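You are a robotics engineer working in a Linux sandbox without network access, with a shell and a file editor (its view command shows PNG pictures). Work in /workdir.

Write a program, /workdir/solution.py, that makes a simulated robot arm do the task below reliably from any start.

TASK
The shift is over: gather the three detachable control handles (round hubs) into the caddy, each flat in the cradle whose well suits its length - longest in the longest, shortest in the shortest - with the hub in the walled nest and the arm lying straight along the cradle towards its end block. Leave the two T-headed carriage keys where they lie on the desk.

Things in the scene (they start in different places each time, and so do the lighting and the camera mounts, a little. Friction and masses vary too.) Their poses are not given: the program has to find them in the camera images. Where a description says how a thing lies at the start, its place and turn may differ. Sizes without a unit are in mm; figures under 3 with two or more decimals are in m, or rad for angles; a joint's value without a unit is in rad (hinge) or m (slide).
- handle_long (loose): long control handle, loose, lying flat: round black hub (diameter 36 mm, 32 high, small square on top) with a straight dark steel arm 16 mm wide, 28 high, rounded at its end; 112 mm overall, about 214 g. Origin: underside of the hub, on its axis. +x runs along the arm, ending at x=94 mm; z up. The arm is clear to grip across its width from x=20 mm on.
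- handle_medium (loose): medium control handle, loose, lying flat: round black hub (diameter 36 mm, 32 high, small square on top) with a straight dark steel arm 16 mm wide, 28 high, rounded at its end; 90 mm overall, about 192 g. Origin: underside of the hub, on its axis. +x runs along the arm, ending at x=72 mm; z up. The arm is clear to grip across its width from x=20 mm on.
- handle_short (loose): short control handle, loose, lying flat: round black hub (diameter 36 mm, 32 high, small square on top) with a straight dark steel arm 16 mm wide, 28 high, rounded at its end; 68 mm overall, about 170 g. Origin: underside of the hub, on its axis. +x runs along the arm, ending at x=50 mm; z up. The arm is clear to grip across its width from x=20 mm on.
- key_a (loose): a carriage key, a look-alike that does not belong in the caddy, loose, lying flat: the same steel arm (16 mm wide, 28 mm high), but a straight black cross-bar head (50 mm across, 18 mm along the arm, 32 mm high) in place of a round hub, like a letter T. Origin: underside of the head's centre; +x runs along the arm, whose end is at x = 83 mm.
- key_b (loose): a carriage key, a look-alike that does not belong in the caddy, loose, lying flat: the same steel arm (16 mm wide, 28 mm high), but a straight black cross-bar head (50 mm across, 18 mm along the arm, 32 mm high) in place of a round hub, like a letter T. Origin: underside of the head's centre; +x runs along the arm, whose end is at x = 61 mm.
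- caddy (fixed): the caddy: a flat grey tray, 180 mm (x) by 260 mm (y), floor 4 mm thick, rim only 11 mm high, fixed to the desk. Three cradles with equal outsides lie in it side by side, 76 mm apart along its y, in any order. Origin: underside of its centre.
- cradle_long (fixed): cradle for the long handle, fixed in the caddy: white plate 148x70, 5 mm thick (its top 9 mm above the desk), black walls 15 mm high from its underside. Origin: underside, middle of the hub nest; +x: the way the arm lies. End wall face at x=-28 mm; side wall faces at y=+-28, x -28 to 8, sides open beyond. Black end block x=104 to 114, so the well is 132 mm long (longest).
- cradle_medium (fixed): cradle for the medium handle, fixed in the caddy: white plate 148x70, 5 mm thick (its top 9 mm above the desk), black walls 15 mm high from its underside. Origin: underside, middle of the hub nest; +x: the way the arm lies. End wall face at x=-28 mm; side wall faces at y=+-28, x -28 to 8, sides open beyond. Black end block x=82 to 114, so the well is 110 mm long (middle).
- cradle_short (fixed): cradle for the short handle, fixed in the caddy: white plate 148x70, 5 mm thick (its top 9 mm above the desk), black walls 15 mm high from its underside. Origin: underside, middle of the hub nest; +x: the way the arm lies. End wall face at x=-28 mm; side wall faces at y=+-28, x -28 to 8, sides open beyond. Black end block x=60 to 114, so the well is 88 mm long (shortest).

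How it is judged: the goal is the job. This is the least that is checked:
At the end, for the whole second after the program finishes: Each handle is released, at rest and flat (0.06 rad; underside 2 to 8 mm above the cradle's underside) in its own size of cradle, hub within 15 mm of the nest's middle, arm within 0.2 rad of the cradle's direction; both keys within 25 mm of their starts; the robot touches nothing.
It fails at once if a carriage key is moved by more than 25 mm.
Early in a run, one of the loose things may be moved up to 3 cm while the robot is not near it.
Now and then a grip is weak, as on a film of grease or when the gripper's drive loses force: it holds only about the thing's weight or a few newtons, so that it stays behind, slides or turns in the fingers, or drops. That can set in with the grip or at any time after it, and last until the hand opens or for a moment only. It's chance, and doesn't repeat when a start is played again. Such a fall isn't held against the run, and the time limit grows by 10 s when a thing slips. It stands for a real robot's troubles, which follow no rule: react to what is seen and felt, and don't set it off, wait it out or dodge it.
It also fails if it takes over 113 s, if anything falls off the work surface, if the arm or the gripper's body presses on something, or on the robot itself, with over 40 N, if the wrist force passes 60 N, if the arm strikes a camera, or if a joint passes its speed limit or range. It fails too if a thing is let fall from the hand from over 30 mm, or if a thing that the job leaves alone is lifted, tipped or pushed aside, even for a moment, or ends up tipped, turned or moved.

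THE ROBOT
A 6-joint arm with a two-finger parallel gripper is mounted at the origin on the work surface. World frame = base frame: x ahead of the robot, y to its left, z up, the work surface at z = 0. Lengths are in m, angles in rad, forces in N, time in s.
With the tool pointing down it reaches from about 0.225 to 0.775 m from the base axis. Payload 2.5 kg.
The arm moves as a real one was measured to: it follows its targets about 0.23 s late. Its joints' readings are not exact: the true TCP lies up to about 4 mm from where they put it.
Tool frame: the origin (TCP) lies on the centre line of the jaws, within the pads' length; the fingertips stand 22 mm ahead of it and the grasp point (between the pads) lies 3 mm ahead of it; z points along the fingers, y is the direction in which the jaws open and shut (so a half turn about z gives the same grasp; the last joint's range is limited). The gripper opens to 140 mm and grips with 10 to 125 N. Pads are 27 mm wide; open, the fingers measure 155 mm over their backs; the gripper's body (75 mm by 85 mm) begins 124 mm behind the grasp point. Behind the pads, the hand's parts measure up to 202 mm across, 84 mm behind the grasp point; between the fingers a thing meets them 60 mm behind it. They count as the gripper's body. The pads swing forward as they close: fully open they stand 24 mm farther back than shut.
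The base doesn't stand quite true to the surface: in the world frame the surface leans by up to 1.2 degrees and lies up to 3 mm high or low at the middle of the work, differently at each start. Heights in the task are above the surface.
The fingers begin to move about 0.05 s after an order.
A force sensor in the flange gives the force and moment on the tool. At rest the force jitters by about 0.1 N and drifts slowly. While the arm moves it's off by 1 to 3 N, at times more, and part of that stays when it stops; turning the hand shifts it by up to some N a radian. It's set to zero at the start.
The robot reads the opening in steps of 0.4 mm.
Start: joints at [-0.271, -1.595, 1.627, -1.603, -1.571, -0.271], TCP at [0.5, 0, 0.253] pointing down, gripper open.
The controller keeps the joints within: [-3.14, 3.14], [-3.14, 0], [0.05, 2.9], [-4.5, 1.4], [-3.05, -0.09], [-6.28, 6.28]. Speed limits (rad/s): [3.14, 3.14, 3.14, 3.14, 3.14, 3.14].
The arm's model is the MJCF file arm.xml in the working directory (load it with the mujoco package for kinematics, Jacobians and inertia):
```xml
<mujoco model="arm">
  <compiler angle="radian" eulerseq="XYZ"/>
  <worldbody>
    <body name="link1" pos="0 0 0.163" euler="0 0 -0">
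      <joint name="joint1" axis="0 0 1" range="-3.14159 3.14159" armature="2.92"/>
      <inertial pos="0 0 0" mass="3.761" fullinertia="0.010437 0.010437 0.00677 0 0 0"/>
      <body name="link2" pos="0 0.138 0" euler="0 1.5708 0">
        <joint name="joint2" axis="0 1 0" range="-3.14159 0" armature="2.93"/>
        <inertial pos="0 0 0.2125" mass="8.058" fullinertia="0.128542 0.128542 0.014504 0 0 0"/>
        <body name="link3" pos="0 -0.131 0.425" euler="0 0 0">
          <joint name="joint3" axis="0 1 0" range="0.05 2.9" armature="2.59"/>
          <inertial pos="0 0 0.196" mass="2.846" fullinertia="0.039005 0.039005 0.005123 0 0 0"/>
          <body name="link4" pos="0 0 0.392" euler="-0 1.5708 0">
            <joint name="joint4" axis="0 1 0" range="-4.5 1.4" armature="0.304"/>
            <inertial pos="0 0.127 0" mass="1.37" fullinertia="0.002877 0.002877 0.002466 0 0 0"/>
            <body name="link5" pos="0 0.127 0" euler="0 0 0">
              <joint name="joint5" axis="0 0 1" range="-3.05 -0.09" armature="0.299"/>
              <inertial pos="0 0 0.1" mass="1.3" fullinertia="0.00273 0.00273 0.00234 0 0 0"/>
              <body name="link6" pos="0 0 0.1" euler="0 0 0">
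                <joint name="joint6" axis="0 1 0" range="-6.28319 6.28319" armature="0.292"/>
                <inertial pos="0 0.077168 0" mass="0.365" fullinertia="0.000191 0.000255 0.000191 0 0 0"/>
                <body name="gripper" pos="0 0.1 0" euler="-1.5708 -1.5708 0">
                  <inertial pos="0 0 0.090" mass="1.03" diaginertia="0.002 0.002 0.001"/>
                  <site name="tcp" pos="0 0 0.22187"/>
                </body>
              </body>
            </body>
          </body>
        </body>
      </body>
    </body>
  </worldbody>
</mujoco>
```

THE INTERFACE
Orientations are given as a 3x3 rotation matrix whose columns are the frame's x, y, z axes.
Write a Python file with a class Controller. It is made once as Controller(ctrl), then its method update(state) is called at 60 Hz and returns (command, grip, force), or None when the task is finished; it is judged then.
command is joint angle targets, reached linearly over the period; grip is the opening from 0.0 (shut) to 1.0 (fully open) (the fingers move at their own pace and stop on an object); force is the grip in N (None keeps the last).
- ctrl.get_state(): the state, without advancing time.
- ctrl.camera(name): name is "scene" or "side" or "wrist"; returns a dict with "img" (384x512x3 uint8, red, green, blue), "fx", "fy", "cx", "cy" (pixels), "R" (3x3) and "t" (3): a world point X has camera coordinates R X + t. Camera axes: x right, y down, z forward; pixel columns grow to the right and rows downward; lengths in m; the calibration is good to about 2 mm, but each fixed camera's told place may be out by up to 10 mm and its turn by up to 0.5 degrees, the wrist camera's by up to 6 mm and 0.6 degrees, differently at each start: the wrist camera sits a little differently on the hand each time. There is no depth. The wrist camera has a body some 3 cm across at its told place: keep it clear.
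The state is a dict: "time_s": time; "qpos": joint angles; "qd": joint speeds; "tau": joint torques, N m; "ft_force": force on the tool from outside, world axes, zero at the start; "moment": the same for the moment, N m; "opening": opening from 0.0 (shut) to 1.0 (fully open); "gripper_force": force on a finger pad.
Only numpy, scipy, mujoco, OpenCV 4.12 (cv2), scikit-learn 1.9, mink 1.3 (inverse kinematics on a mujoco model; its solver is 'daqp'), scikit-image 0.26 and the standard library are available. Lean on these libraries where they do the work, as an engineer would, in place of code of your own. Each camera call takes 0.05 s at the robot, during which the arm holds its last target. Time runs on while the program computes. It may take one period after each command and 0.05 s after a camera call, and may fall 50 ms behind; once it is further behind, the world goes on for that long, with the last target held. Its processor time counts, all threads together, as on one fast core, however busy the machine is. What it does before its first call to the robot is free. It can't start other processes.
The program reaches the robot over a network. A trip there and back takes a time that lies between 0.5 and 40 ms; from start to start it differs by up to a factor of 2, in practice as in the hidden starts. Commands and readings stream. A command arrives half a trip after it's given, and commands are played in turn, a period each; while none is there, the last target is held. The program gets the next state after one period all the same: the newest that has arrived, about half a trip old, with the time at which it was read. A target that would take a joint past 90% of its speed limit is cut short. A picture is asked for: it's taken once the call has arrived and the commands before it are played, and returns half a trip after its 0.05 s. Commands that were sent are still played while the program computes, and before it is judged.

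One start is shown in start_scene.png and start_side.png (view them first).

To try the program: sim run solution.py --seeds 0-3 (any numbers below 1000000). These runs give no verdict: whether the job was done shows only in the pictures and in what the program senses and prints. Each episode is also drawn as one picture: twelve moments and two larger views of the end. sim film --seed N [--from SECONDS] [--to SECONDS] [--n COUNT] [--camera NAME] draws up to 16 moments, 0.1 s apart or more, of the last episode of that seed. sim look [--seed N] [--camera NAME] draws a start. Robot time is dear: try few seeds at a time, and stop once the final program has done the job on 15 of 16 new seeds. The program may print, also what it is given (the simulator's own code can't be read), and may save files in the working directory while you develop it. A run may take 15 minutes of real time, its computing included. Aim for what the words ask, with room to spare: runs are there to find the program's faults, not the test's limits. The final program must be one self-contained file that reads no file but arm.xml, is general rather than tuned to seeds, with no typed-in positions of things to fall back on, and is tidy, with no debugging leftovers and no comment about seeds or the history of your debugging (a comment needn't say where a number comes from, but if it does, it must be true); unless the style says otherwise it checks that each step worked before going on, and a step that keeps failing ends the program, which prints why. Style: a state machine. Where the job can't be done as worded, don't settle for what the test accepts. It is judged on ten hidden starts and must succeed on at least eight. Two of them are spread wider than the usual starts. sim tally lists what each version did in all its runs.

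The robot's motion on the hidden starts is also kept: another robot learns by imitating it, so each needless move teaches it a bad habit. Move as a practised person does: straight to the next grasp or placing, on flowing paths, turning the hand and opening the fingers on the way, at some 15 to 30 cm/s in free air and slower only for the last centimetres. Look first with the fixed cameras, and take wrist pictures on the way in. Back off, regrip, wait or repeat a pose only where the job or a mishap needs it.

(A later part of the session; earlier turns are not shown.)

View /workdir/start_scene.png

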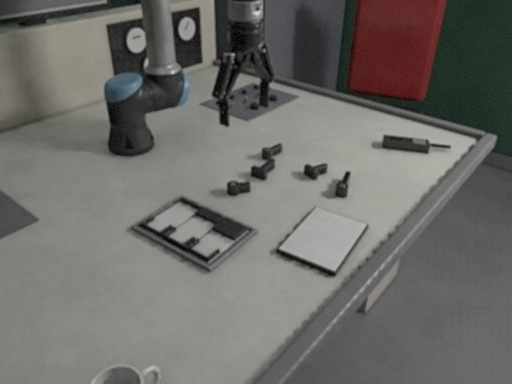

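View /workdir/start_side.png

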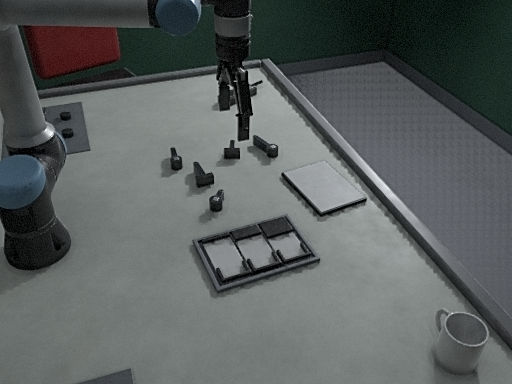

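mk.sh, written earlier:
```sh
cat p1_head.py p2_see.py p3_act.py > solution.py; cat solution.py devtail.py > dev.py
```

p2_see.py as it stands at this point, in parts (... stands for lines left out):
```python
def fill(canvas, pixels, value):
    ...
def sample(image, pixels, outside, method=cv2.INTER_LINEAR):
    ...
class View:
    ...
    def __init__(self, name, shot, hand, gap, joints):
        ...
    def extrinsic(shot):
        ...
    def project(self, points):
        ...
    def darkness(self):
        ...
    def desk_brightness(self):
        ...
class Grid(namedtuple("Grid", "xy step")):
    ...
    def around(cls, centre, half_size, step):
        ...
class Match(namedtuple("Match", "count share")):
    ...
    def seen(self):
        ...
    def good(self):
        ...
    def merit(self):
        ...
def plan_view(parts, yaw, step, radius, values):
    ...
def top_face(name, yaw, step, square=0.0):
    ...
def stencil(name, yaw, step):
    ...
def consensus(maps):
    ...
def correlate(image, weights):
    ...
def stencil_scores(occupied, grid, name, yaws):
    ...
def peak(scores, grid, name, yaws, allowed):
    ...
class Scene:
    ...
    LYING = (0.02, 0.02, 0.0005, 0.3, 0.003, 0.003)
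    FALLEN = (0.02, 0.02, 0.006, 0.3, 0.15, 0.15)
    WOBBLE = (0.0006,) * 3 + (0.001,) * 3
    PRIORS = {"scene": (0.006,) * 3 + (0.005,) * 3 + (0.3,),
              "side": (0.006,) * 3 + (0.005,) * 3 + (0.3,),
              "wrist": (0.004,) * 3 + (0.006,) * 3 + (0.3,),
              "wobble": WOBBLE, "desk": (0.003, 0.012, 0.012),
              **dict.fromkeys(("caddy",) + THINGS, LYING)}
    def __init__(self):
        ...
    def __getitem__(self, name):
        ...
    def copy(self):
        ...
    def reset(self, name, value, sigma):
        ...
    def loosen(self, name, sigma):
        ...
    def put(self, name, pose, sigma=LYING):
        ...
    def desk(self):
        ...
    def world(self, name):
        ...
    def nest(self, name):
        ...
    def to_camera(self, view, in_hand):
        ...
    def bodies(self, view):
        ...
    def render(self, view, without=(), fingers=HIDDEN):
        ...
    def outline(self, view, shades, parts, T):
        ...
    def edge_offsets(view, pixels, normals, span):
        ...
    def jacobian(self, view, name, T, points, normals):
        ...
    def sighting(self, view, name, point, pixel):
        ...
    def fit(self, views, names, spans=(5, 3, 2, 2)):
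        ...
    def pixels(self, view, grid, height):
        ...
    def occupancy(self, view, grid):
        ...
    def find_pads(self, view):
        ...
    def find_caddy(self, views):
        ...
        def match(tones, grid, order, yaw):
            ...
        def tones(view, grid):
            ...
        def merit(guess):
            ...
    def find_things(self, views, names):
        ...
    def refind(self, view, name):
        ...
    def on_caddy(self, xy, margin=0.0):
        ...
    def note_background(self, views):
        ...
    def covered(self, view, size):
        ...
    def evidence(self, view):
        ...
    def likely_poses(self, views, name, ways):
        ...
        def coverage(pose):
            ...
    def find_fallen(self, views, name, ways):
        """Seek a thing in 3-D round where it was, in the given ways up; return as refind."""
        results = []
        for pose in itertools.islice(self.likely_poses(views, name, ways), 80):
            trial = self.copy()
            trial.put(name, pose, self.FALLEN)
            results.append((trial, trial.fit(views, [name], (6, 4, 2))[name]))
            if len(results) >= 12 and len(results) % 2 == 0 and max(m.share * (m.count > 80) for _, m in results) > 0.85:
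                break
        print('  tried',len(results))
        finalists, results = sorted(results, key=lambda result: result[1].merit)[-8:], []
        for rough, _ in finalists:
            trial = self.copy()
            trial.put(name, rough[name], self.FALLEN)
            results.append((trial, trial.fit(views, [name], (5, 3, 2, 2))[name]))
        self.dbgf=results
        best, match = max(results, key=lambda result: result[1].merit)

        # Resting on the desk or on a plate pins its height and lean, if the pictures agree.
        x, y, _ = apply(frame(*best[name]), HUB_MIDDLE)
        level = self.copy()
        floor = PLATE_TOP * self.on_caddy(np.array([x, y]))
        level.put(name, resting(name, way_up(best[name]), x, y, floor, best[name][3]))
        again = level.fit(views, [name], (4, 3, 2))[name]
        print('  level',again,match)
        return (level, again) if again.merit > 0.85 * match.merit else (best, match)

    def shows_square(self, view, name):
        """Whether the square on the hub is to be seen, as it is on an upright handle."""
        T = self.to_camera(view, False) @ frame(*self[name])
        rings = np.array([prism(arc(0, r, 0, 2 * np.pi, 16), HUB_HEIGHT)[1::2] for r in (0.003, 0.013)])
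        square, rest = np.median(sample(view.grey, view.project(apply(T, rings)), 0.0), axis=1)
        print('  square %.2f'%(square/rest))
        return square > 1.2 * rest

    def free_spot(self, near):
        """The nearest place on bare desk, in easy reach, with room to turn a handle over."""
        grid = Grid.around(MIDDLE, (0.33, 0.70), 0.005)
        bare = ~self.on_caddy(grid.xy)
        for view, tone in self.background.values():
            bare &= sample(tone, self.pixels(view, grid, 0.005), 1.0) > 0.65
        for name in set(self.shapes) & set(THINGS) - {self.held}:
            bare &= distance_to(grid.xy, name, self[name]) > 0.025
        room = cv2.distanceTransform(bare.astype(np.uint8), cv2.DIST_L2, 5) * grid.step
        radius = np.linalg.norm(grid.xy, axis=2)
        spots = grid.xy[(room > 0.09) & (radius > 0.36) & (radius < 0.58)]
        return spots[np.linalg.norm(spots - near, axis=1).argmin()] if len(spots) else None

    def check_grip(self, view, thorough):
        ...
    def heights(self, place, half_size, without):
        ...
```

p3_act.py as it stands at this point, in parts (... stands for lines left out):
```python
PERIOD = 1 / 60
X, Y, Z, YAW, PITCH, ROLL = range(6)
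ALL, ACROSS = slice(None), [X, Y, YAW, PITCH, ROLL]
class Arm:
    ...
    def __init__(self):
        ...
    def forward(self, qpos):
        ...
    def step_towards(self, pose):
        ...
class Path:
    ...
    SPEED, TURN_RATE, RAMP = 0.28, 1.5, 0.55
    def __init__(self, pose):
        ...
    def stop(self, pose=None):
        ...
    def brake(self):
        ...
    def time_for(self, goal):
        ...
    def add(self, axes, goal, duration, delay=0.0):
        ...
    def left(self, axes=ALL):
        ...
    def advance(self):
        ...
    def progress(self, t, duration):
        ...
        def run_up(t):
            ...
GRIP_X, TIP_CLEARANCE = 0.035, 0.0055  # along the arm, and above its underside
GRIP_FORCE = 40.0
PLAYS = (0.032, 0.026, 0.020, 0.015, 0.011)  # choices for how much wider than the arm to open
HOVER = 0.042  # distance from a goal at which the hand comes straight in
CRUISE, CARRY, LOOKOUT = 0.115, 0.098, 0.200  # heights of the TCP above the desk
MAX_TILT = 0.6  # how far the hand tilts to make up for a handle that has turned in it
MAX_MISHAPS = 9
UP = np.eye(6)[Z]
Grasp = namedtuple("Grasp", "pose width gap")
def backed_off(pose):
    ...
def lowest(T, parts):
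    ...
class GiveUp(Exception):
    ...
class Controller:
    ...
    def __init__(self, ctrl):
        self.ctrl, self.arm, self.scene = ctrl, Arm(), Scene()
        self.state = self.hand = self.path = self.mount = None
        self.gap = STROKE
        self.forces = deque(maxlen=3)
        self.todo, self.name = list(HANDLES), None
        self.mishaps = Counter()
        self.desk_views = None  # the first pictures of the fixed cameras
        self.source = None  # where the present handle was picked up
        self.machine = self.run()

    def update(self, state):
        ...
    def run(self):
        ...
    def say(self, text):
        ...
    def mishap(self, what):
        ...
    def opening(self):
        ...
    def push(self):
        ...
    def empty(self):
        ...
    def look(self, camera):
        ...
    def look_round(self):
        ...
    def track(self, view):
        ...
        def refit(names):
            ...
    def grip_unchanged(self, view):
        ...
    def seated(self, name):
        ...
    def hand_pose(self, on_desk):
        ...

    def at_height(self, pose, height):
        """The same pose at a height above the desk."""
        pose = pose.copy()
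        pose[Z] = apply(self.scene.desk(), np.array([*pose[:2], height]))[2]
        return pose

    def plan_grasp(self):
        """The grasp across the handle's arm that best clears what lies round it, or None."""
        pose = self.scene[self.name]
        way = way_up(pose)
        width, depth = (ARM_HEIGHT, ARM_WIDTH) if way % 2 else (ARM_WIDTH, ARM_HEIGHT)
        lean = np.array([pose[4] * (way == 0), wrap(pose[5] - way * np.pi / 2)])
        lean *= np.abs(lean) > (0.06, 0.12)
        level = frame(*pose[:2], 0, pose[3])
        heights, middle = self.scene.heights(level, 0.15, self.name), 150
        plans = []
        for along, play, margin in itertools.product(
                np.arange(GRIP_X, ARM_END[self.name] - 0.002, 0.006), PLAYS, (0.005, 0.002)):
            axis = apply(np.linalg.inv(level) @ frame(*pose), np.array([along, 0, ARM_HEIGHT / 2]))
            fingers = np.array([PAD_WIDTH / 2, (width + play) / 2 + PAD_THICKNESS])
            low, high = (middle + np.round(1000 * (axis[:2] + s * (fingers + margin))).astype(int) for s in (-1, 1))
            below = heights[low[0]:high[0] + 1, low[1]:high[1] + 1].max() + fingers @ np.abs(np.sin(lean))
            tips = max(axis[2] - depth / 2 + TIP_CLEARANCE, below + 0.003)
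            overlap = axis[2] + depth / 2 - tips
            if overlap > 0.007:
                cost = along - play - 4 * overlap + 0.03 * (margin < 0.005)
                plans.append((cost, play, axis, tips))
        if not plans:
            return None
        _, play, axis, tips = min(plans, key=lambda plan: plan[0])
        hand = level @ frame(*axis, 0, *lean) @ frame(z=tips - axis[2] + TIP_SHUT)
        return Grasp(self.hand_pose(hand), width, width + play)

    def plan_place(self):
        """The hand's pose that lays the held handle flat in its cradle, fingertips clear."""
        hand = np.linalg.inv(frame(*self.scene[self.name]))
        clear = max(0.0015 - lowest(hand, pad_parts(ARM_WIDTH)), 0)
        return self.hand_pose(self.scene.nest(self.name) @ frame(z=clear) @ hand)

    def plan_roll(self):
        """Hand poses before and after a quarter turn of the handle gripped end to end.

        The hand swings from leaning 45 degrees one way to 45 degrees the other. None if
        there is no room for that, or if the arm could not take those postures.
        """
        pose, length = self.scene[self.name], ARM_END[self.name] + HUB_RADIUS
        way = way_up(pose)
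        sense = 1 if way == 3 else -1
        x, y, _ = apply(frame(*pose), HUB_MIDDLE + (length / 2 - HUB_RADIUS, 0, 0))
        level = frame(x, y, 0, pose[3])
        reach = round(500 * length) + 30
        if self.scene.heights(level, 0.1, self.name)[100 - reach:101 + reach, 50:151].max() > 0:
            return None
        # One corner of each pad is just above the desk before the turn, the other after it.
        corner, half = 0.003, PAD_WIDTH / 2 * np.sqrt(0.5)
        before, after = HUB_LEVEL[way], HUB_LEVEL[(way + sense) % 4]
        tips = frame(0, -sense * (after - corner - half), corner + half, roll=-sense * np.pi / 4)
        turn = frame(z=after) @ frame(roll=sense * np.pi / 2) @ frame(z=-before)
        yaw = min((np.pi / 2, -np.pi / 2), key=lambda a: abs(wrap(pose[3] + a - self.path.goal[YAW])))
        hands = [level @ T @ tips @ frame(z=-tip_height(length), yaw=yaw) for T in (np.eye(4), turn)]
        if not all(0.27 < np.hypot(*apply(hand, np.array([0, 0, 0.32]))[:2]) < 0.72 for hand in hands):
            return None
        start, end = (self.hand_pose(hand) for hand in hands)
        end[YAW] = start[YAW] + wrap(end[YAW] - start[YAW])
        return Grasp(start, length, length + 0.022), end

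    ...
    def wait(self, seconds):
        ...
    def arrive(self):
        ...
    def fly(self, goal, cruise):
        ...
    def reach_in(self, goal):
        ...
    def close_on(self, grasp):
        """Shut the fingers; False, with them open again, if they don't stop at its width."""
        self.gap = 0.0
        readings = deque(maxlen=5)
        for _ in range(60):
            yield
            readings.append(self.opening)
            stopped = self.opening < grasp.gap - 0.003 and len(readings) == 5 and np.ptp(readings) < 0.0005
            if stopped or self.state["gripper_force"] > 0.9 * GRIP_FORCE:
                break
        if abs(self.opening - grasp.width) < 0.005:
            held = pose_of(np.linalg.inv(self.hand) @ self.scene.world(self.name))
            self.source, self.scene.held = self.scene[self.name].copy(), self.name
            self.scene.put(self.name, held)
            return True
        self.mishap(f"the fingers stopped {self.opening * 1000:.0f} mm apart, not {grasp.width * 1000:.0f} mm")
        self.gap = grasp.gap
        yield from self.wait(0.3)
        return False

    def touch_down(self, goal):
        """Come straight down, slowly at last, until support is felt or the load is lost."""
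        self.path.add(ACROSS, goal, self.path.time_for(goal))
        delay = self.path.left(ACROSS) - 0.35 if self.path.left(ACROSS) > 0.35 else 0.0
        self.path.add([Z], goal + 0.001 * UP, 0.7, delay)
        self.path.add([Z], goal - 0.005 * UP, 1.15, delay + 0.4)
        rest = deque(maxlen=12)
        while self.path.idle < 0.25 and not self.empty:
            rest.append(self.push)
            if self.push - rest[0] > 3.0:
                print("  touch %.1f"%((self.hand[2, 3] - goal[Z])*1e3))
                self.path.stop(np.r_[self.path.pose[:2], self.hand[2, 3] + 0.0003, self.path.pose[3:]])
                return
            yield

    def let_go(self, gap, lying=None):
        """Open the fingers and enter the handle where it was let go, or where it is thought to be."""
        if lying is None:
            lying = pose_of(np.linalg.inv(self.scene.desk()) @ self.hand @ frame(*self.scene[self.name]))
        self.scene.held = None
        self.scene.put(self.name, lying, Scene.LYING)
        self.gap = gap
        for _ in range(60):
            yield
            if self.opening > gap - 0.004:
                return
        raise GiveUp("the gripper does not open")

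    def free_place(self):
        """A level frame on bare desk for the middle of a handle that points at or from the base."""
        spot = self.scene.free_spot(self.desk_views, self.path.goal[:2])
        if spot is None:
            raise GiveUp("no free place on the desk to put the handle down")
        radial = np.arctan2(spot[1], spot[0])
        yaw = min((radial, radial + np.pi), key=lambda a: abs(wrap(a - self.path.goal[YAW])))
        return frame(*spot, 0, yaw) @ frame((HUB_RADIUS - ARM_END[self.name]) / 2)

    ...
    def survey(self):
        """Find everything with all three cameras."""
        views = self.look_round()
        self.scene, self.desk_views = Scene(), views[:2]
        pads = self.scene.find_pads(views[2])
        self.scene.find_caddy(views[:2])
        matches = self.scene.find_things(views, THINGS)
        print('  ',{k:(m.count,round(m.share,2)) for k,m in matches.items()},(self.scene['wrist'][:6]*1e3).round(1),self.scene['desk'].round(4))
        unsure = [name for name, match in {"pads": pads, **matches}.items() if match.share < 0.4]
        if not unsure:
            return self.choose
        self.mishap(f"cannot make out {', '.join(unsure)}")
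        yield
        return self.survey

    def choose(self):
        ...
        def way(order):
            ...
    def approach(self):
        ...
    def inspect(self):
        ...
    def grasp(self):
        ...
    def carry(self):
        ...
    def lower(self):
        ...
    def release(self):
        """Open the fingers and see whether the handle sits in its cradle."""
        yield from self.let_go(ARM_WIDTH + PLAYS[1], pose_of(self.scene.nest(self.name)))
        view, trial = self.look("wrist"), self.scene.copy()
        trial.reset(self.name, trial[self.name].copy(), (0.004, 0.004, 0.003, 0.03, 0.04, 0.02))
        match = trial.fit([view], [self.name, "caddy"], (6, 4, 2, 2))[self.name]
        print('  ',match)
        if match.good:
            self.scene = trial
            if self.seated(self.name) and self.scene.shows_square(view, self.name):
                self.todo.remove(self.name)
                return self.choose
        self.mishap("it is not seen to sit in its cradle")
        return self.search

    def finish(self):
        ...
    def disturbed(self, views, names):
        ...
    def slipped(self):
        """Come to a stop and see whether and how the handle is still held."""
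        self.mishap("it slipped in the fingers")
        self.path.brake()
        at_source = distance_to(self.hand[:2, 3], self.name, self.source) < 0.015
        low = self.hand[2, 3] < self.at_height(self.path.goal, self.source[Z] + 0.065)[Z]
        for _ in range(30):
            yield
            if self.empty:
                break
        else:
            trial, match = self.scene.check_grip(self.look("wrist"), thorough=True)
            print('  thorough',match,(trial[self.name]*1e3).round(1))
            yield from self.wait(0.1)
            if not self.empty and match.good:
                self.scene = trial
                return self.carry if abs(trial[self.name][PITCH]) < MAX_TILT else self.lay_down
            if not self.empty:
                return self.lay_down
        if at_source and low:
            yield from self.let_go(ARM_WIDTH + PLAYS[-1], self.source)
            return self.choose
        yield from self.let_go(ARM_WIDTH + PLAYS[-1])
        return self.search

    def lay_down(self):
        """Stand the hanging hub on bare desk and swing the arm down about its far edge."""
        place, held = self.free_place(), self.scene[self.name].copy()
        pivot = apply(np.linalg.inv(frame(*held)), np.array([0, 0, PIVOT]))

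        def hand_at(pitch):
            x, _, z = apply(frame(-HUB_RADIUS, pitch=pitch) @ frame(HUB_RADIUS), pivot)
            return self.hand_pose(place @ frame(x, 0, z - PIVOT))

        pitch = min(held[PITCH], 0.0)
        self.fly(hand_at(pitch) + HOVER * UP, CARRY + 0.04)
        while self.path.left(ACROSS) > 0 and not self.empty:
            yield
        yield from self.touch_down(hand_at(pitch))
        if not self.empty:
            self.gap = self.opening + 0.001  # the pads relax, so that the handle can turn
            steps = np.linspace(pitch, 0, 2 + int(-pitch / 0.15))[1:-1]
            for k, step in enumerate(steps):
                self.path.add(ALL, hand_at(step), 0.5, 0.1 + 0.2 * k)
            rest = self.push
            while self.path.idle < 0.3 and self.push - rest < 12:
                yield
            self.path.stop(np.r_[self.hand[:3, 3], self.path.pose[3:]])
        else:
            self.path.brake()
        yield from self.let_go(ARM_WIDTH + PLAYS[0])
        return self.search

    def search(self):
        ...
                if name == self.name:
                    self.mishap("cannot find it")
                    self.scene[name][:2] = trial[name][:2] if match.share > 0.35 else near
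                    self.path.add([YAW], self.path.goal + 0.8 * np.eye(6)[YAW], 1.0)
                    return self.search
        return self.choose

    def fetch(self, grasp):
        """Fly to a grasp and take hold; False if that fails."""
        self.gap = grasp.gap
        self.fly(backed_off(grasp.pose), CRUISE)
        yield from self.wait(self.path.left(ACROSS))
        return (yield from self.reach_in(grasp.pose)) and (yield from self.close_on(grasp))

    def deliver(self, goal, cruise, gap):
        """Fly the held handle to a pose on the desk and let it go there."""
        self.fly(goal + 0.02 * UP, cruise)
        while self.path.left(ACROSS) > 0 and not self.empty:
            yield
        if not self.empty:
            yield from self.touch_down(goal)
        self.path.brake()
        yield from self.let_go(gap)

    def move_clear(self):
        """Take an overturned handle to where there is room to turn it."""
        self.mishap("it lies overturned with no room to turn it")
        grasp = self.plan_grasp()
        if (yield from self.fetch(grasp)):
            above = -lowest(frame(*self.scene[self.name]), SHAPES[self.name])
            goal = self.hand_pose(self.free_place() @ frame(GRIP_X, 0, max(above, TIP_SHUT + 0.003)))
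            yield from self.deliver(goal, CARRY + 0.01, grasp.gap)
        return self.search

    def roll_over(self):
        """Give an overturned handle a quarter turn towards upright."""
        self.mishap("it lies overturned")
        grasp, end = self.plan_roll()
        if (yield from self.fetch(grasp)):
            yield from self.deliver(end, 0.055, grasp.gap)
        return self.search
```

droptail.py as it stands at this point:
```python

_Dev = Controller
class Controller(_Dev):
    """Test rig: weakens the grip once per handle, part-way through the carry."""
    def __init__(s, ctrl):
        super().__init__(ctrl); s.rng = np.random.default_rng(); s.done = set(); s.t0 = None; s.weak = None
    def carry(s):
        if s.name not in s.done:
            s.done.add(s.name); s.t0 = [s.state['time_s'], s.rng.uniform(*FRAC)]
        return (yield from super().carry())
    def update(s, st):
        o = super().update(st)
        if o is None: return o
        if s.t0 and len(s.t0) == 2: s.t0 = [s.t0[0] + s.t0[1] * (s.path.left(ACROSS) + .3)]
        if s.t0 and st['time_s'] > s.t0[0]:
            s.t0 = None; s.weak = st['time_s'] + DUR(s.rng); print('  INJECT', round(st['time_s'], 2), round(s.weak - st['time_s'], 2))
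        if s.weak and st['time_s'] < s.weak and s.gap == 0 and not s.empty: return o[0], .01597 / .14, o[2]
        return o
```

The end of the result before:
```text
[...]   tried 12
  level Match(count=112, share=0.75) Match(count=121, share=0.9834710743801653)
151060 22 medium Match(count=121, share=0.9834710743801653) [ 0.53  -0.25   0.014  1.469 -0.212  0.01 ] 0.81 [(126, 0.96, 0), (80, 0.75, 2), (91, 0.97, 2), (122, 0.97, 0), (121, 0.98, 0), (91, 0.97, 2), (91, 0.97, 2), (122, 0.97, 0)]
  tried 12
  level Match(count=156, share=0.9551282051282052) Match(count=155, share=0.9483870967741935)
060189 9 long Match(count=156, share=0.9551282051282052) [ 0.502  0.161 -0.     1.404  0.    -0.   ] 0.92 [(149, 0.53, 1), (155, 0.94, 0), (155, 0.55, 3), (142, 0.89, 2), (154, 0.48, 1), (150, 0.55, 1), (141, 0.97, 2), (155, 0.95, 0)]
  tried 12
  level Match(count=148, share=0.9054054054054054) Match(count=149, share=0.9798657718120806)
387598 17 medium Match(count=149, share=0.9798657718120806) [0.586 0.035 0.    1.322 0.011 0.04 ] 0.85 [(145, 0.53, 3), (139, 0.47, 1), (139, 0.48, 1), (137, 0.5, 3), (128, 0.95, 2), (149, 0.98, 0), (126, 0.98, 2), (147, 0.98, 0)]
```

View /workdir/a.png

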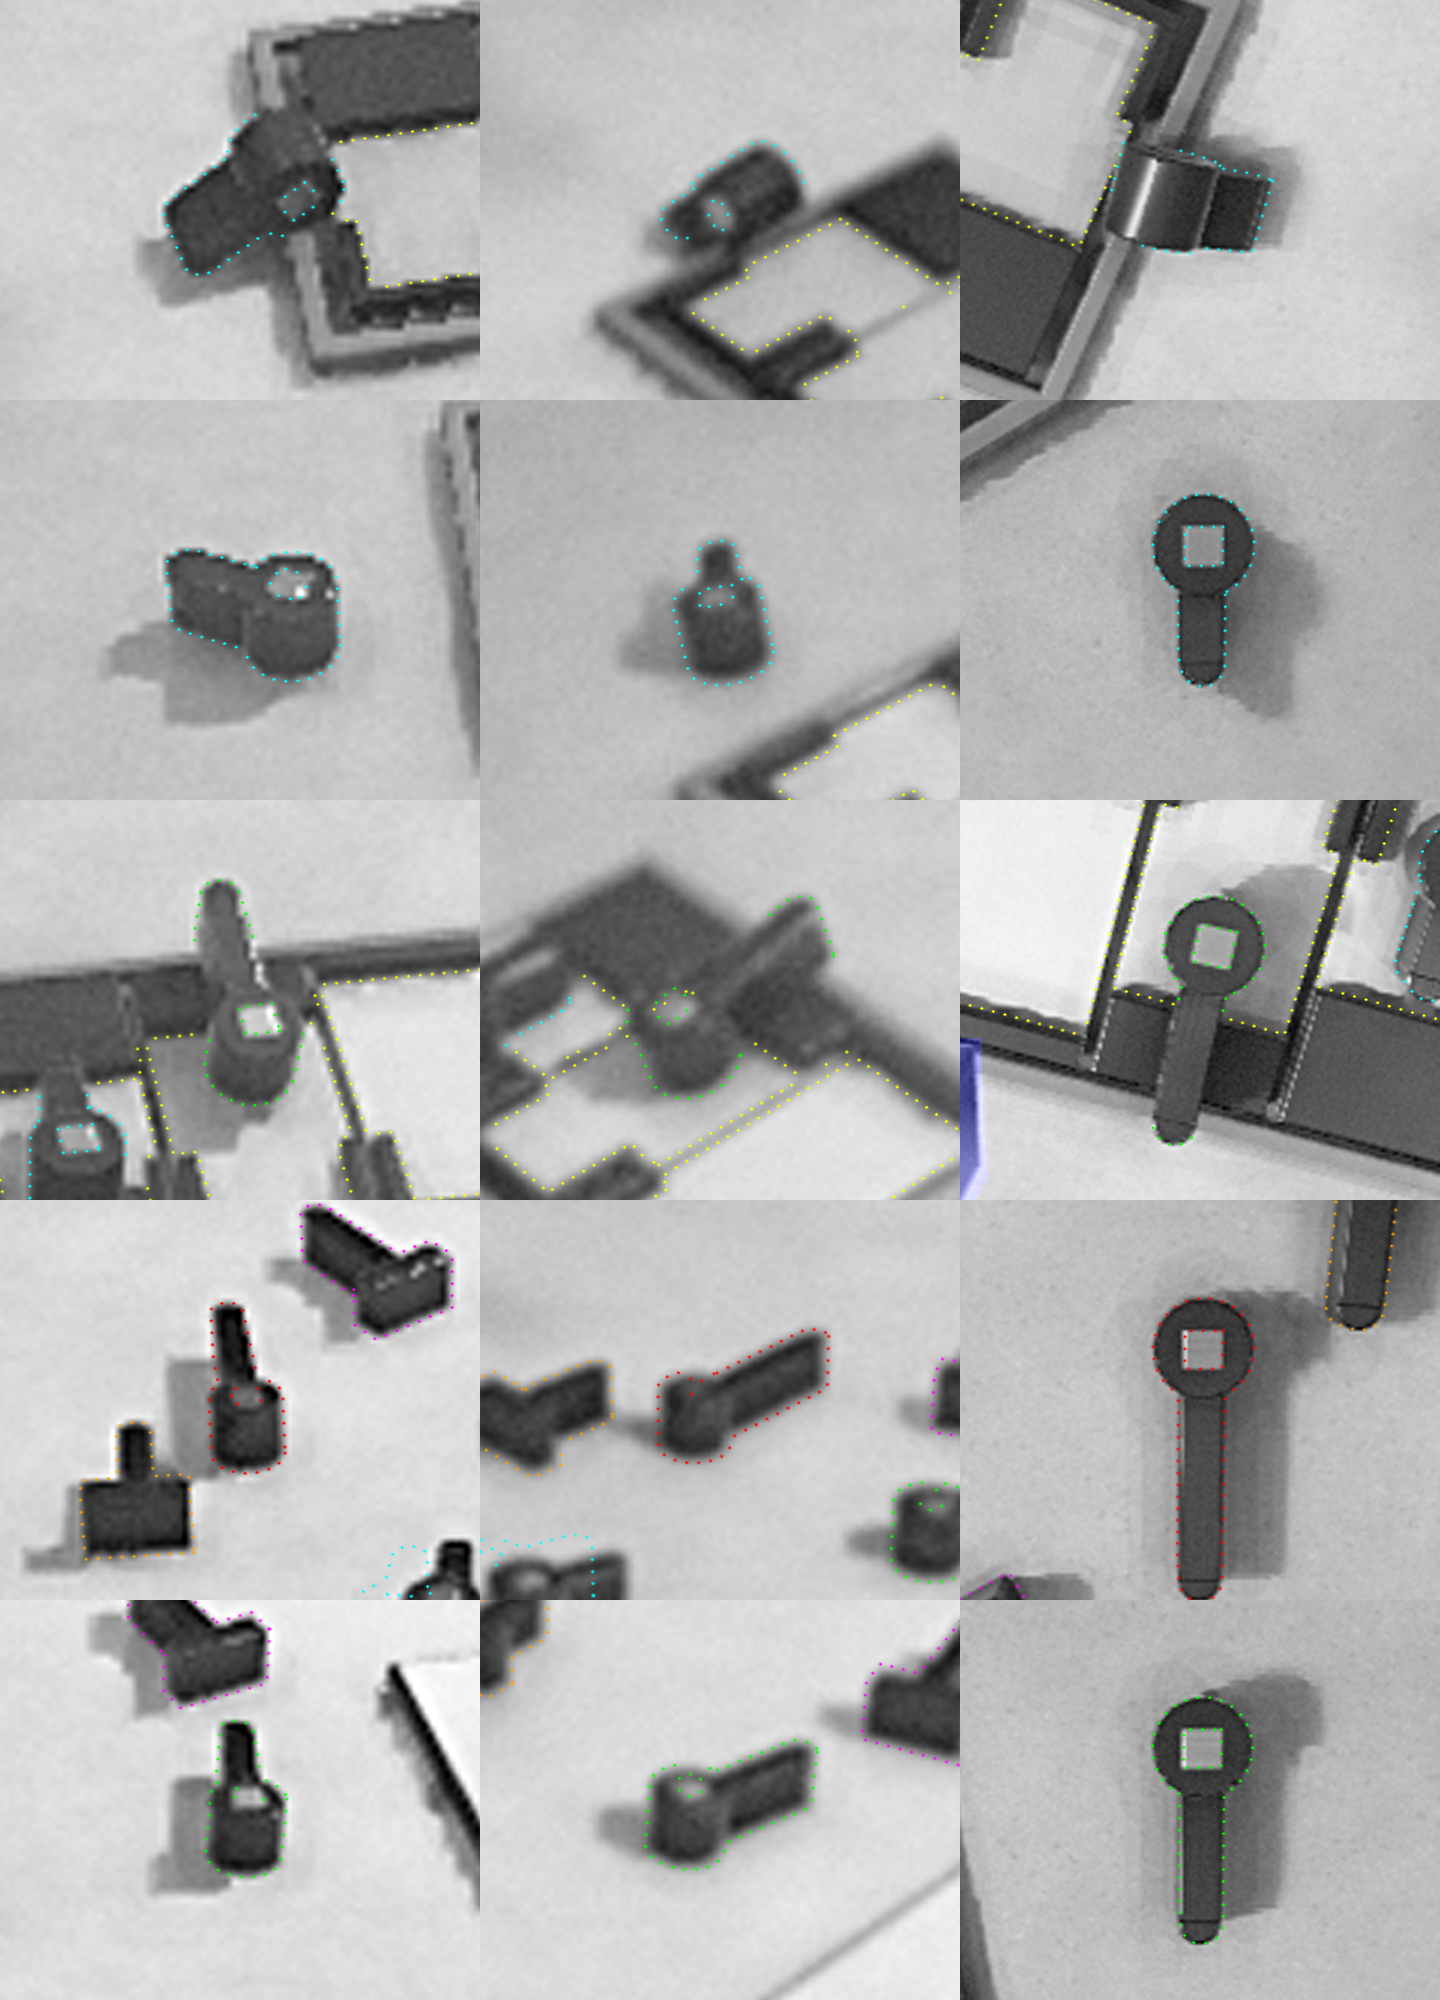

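```bash
cd /workdir; python - <<'E'
s=open('p2_see.py').read()
s=s.replace('''        best, match = max(results, key=lambda result: result[1].merit)

''','''        # Upright and upside down differ only in the square, so look for that.
        plausible = [(trial, match) for trial, match in results if way_up(trial[name]) % 2 or len(ways) == 1
                     or trial.shows_square(views[-1], name) == (way_up(trial[name]) == 0)]
        best, match = max(plausible or results, key=lambda result: result[1].merit)

''')
a=s.index("    def shows_square(");b=s.index("    def free_spot(")
s=s[:a]+'''    def shows_square(self, view, name):
        """False if the upper face of the hub is in view and has no square on it."""
        T = self.to_camera(view, False) @ frame(*self[name])
        face = int(way_up(self[name]) == 0)
        rings = np.array([prism(arc(0, r, 0, 2 * np.pi, 16), HUB_HEIGHT)[face::2] for r in (0.003, 0.013)])
        pixels = view.project(apply(T, rings))
        if np.mean(sample(self.render(view), pixels, HIDDEN, cv2.INTER_NEAREST) == HIDDEN) > 0.3:
            return True
        square, rest = np.median(sample(view.grey, pixels, 0.0), axis=1)
        return square > 1.25 * rest

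'''+s[b:]
open('p2_see.py','w').write(s)

s=open('p3_act.py').read()
s=s.replace("        self.desk_views = None  # the first pictures of the fixed cameras\n","")
s=s.replace("self.source = None  # where the present handle was picked up","self.source = self.hold = None  # where and how the present handle was picked up")
s=s.replace("self.scene, self.desk_views = Scene(), views[:2]","self.scene = Scene()").replace('''        if not unsure:
            return self.choose''','''        if not unsure:
            self.scene.note_background(views[:2])
            return self.choose''').replace("free_spot(self.desk_views, ","free_spot(")
a=s.index("    def plan_grasp(");b=s.index("    def plan_roll(")
s=s[:a]+'''    def plan_grasp(self):
        """The grasp that best clears what lies round the handle, or None.

        It is across the arm near the hub if there is room, else farther out or on the hub.
        """
        pose = self.scene[self.name]
        way = way_up(pose)
        # Each hold: place along the handle, width, depth, clearance below the fingertips, cost.
        arm = (ARM_HEIGHT, ARM_WIDTH) if way % 2 else (ARM_WIDTH, ARM_HEIGHT)
        holds = [(x, *arm, TIP_CLEARANCE, x - GRIP_X) for x in np.arange(GRIP_X, ARM_END[self.name] - 0.007, 0.006)]
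        hub = (HUB_HEIGHT, 2 * HUB_RADIUS) if way % 2 else (2 * HUB_RADIUS, ARM_HEIGHT)
        holds.append((0.0, *hub, WALL_TOP - PLATE_TOP + 0.003, 0.01))
        lean = np.array([pose[PITCH] * (way == 0), wrap(pose[ROLL] - way * np.pi / 2)])
        lean *= np.abs(lean) > (0.06, 0.12)
        level = frame(*pose[:2], 0, pose[YAW])
        heights, middle = self.scene.heights(level, 0.15, self.name), 150
        plans = []
        for along, width, depth, clearance, cost in holds:
            axis = apply(np.linalg.inv(level) @ frame(*pose), np.array([along, 0, ARM_HEIGHT / 2]))
            for play, margin in itertools.product(PLAYS, (0.005, 0.002)):
                fingers = np.array([PAD_WIDTH / 2, (width + play) / 2 + PAD_THICKNESS])
                low, high = (middle + np.round(1000 * (axis[:2] + side * (fingers + margin))).astype(int)
                             for side in (-1, 1))
                below = heights[low[0]:high[0] + 1, low[1]:high[1] + 1].max() + fingers @ np.abs(np.sin(lean))
                tips = max(axis[2] - depth / 2 + clearance, below + 0.003)
                overlap = axis[2] + depth / 2 - tips
                if overlap > 0.007:
                    plans.append((cost - play - 4 * overlap + 0.05 * (margin < 0.005), width, play, axis, tips))
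        if not plans:
            return None
        _, width, play, axis, tips = min(plans, key=lambda plan: plan[0])
        hand = level @ frame(*axis, 0, *lean) @ frame(z=tips - axis[2] - tip_height(width))
        return Grasp(self.hand_pose(hand), width, width + play)

    def plan_place(self):
        """The hand's pose that lays the held handle flat in its cradle, fingertips clear."""
        hand = np.linalg.inv(frame(*self.scene[self.name]))
        clear = max(0.0015 - lowest(hand, pad_parts(self.hold.width)), 0)
        return self.hand_pose(self.scene.nest(self.name) @ frame(z=clear) @ hand)

'''+s[b:]
s=s.replace("self.source, self.scene.held = self.scene[self.name].copy(), self.name","self.source, self.hold, self.scene.held = self.scene[self.name].copy(), grasp, self.name")
a=s.index("    def touch_down(");b=s.index("        rest = deque(maxlen=12)")
s=s[:a]+'''    def touch_down(self, goal, doubt=0.0):
        """Come straight down, slowly at last, until support is felt or the load is lost."""
        self.path.add(ACROSS, goal, self.path.time_for(goal))
        delay = max(self.path.left(ACROSS) - 0.35, 0)
        self.path.add([Z], goal + (0.001 + doubt) * UP, 0.7, delay)
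        self.path.add([Z], goal - (0.005 + doubt) * UP, 1.15 + doubt / 0.008, delay + 0.4)
'''+s[b:]
s=s.replace("yield from self.let_go(ARM_WIDTH + PLAYS[1], pose_of(","yield from self.let_go(self.hold.width + PLAYS[1], pose_of(")
s=s.replace("self.let_go(ARM_WIDTH + PLAYS[-1], self.source)","self.let_go(self.hold.gap, self.source)").replace("self.let_go(ARM_WIDTH + PLAYS[-1])","self.let_go(ARM_WIDTH)")
s=s.replace('''        place, held = self.free_place(), self.scene[self.name].copy()
''','''        self.path.add([Z], self.at_height(self.path.goal, CARRY + 0.04), 0.8)
        yield from self.wait(0.7)
        if self.empty:
            return self.slipped
        place, held = self.free_place(), self.scene[self.name].copy()
''')
a=s.index("        self.fly(hand_at(pitch) + HOVER");b=s.index("    def fetch(")
s=s[:a]+'''        yield from self.bring(hand_at(pitch), CARRY + 0.04, doubt=0.015)
        if not self.empty:
            self.gap = self.hold.width - 0.0006  # the pads relax, so that the handle can turn
            sunk = (hand_at(pitch) - self.path.goal) * UP
            for k, step in enumerate(np.linspace(pitch, 0, 2 + int(-pitch / 0.15))[1:-1]):
                self.path.add(ALL, hand_at(step) - sunk * step / pitch, 0.5, 0.1 + 0.2 * k)
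            rest = self.push
            while self.path.idle < 0.3 and self.push - rest < 12:
                yield
            self.path.stop(np.r_[self.hand[:3, 3], self.path.pose[3:]])
        yield from self.let_go(self.hold.width + PLAYS[0])
        return self.search

    def search(self):
        """Rise to see round the place of a mishap, and find again whatever has moved."""
        near, turn = self.scene[self.name][:2].copy(), 0.0
        near *= np.clip(np.hypot(*near), 0.33, 0.72) / np.hypot(*near)
        while True:
            yaw = self.path.goal[YAW] + turn
            lookout = self.hand_pose(frame(*near, LOOKOUT, yaw) @ frame(0.05))
            self.fly(lookout, CRUISE)
            while self.hand[2, 3] < lookout[Z] - 0.09:
                yield
            self.gap = STROKE
            yield from self.arrive()
            if self.find_again(self.look_round()):
                return self.choose
            self.mishap("cannot find it")
            turn = 1.2

    def find_again(self, views):
        """Enter the present handle and whatever else has moved; False if it is not found."""
        shapes = self.scene.shapes
        del shapes[self.name]
        lost = [self.name] + self.disturbed(views, [name for name in THINGS if name != self.name])
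        for name in lost[1:]:
            del shapes[name]
        found = []
        for name in lost:
            trial, match = self.scene.find_fallen(views, name, range(4) if name == self.name else [0])
            print('  fallen',name,match,(trial[name]*1e3).round(),[(m.count,round(m.share,2),way_up(t[name])) for t,m in self.scene.dbgf])
            if match.good and match.merit > 25:
                self.scene = trial
                found.append(name)
                if name in HANDLES:
                    self.todo = [n for n in self.todo if n != name] + [name] * (not self.seated(name))
        self.scene.shapes.update({name: SHAPES[name] for name in lost})
        return self.name in found

'''+s[b:]
a=s.index("    def fetch(");b=s.index("    def move_clear(")
blk=s[a:b]; s=s[:a]+s[b:]
blk=blk[:blk.index("    def deliver(")]+'''    def bring(self, goal, cruise, doubt=0.0):
        """Fly the held handle to a pose on the desk and set it down; stop if it is lost."""
        self.fly(goal + (0.025 + doubt) * UP, cruise)
        while self.path.left(ACROSS) > 0 and not self.empty:
            yield
        if not self.empty:
            yield from self.touch_down(goal, doubt)
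        self.path.brake()

'''
s=s.replace("    def let_go(",blk+"    def let_go(")
s=s.replace("            yield from self.deliver(goal, CARRY + 0.01, grasp.gap)\n","            yield from self.bring(goal, CARRY + 0.01, doubt=0.004)\n            yield from self.let_go(grasp.gap)\n")
s=s.replace("            yield from self.deliver(end, 0.055, grasp.gap)\n","            yield from self.bring(end, 0.055, doubt=0.002)\n            yield from self.let_go(grasp.gap)\n")
s=s.replace("above = -lowest(frame(*self.scene[self.name]), SHAPES[self.name])\n            goal = self.hand_pose(self.free_place() @ frame(GRIP_X, 0, max(above, TIP_SHUT + 0.003)))",
"held = frame(*self.scene[self.name])\n            above = max(-lowest(held, SHAPES[self.name]), TIP_SHUT + 0.003)\n            goal = self.hand_pose(self.free_place() @ frame(-held[0, 3], 0, above))")
s=s.replace('''            if not self.empty:
                return self.lay_down
''','''            if not self.empty:  # not to be seen: it hangs below the fingers
                self.scene[self.name][:] = pose_of(frame(z=PIVOT - 0.005, pitch=-1.4) @ frame(-GRIP_X, 0, -ARM_HEIGHT / 2))
                return self.lay_down
''')
open('p3_act.py','w').write(s)
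E
python - <<'E'
s=open('/workdir/droptail.py').read()
s=s.replace("and s.gap == 0 and not s.empty: return o[0], .01597 / .14","and s.gap == 0 and not s.empty: return o[0], (s.hold.width + .00002) / .14")
open('/workdir/droptail.py','w').write(s)
E
DUR="r.uniform(.25,.4)" sh mk.sh; sim run drop.py --seeds 32-34 > r.txt; cut -c1-210 r.txt | grep -vE "square|corr|STATE (choose|inspect|release|lower|grasp|approach|survey)|  grip |level|^ +\{|refind"
```

```text
seed 32: ran (40.66 s, 2.73 s of it while the program computed)
  peaks (forces smoothed over 0.04 s; joint_speed as a share of its limit): {'wrist_N': 16.37, 'joint_speed': 0.49}
  printed:
    4.53 STATE carry
      INJECT 5.08 0.4
    5.17 STATE slipped
      5.17 s  short handle: it slipped in the fingers
    8.18 STATE carry
      touch -0.3
       Match(count=89, share=0.8651685393258427)
      seated short [ -1.6  -0.2  -0.5   7.2 -15.5  -2.4]
    15.62 STATE carry
      INJECT 16.77 0.34
    16.88 STATE slipped
     16.88 s  long handle: it slipped in the fingers
    17.41 STATE search
      tried 12
      fallen long Match(count=150, share=0.9666666666666667) [ 442.    6.   -0. 1577.    0.    0.] [(142, 0.32, 3), (137, 0.51, 1), (138, 0.54, 1), (142, 0.58, 3), (142, 0.68, 3), (138, 0.67, 3), (129, 0.98, 2)
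      seated long [ 2.761e+02  8.940e+01 -9.000e+00  1.155e+02 -2.000e-01  9.000e-01]
    21.74 STATE carry
      touch 0.1
       Match(count=106, share=0.8490566037735849)
      seated long [-1.7 -0.7 -0.2  5.  -1.9 -2. ]
    28.67 STATE carry
      INJECT 30.05 0.3
    30.15 STATE slipped
     30.15 s  medium handle: it slipped in the fingers
    30.65 STATE search
      tried 12
      fallen medium Match(count=157, share=0.9490445859872612) [ 617. -106.   -0. 1517.    0.   -0.] [(146, 0.42, 1), (136, 0.47, 3), (141, 0.45, 1), (138, 0.46, 3), (137, 0.95, 2), (137, 0.95, 2), (159, 0.97, 
      seated medium [ 1.834e+02 -2.040e+01 -9.300e+00  5.530e+01 -1.000e-01  8.000e-01]
    35.02 STATE carry
      touch -0.4
       Match(count=97, share=0.8247422680412371)
      seated medium [-1.1 -0.4 -0.5  4.  -4.5 -4.8]
    38.07 STATE finish
     39.02 s  all three handles are in their cradles
    log 481261
seed 33: stopped at 8.00 s: the force at the wrist passed 60 N (8.0 s, 1.14 s of it while the program computed)
  peaks (forces smoothed over 0.04 s; joint_speed as a share of its limit): {'wrist_N': 67.45, 'joint_speed': 0.61}
  printed:
    4.42 STATE carry
      INJECT 7.47 0.28
      7.87 s  short handle: it dropped over its cradle
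seed 34: stopped at 22.12 s: the force at the wrist passed 60 N (22.12 s, 1.92 s of it while the program computed)
  peaks (forces smoothed over 0.04 s; joint_speed as a share of its limit): {'wrist_N': 60.79, 'joint_speed': 0.58}
  printed:
    4.88 STATE carry
      INJECT 6.83 0.27
    6.95 STATE slipped
      6.95 s  long handle: it slipped in the fingers
    7.38 STATE search
      tried 12
      fallen long Match(count=160, share=0.90625) [ 464.    2.    0. 1513.   -0.    0.] [(148, 0.39, 1), (142, 0.46, 1), (146, 0.49, 1), (146, 0.46, 3), (162, 0.96, 0), (137, 0.9, 2), (139, 0.92, 2), (162, 0.95
      seated long [ 237.2  -30.8   -8.7 -143.    -0.8    0.9]
    11.92 STATE carry
      touch 0.3
       Match(count=107, share=0.7850467289719626)
      seated long [-0.5 -0.2 -1.1  6.   6.7  3.9]
    18.95 STATE carry
      INJECT 21.62 0.35
      touch 27.5
    22.08 STATE slipped
     22.08 s  short handle: it slipped in the fingers
seed 32 drawn, picture: /workdir/pics/film_65_32.png
seed 33 drawn, picture: /workdir/pics/film_65_33.png
seed 34 drawn, picture: /workdir/pics/film_65_34.png
3 run
```

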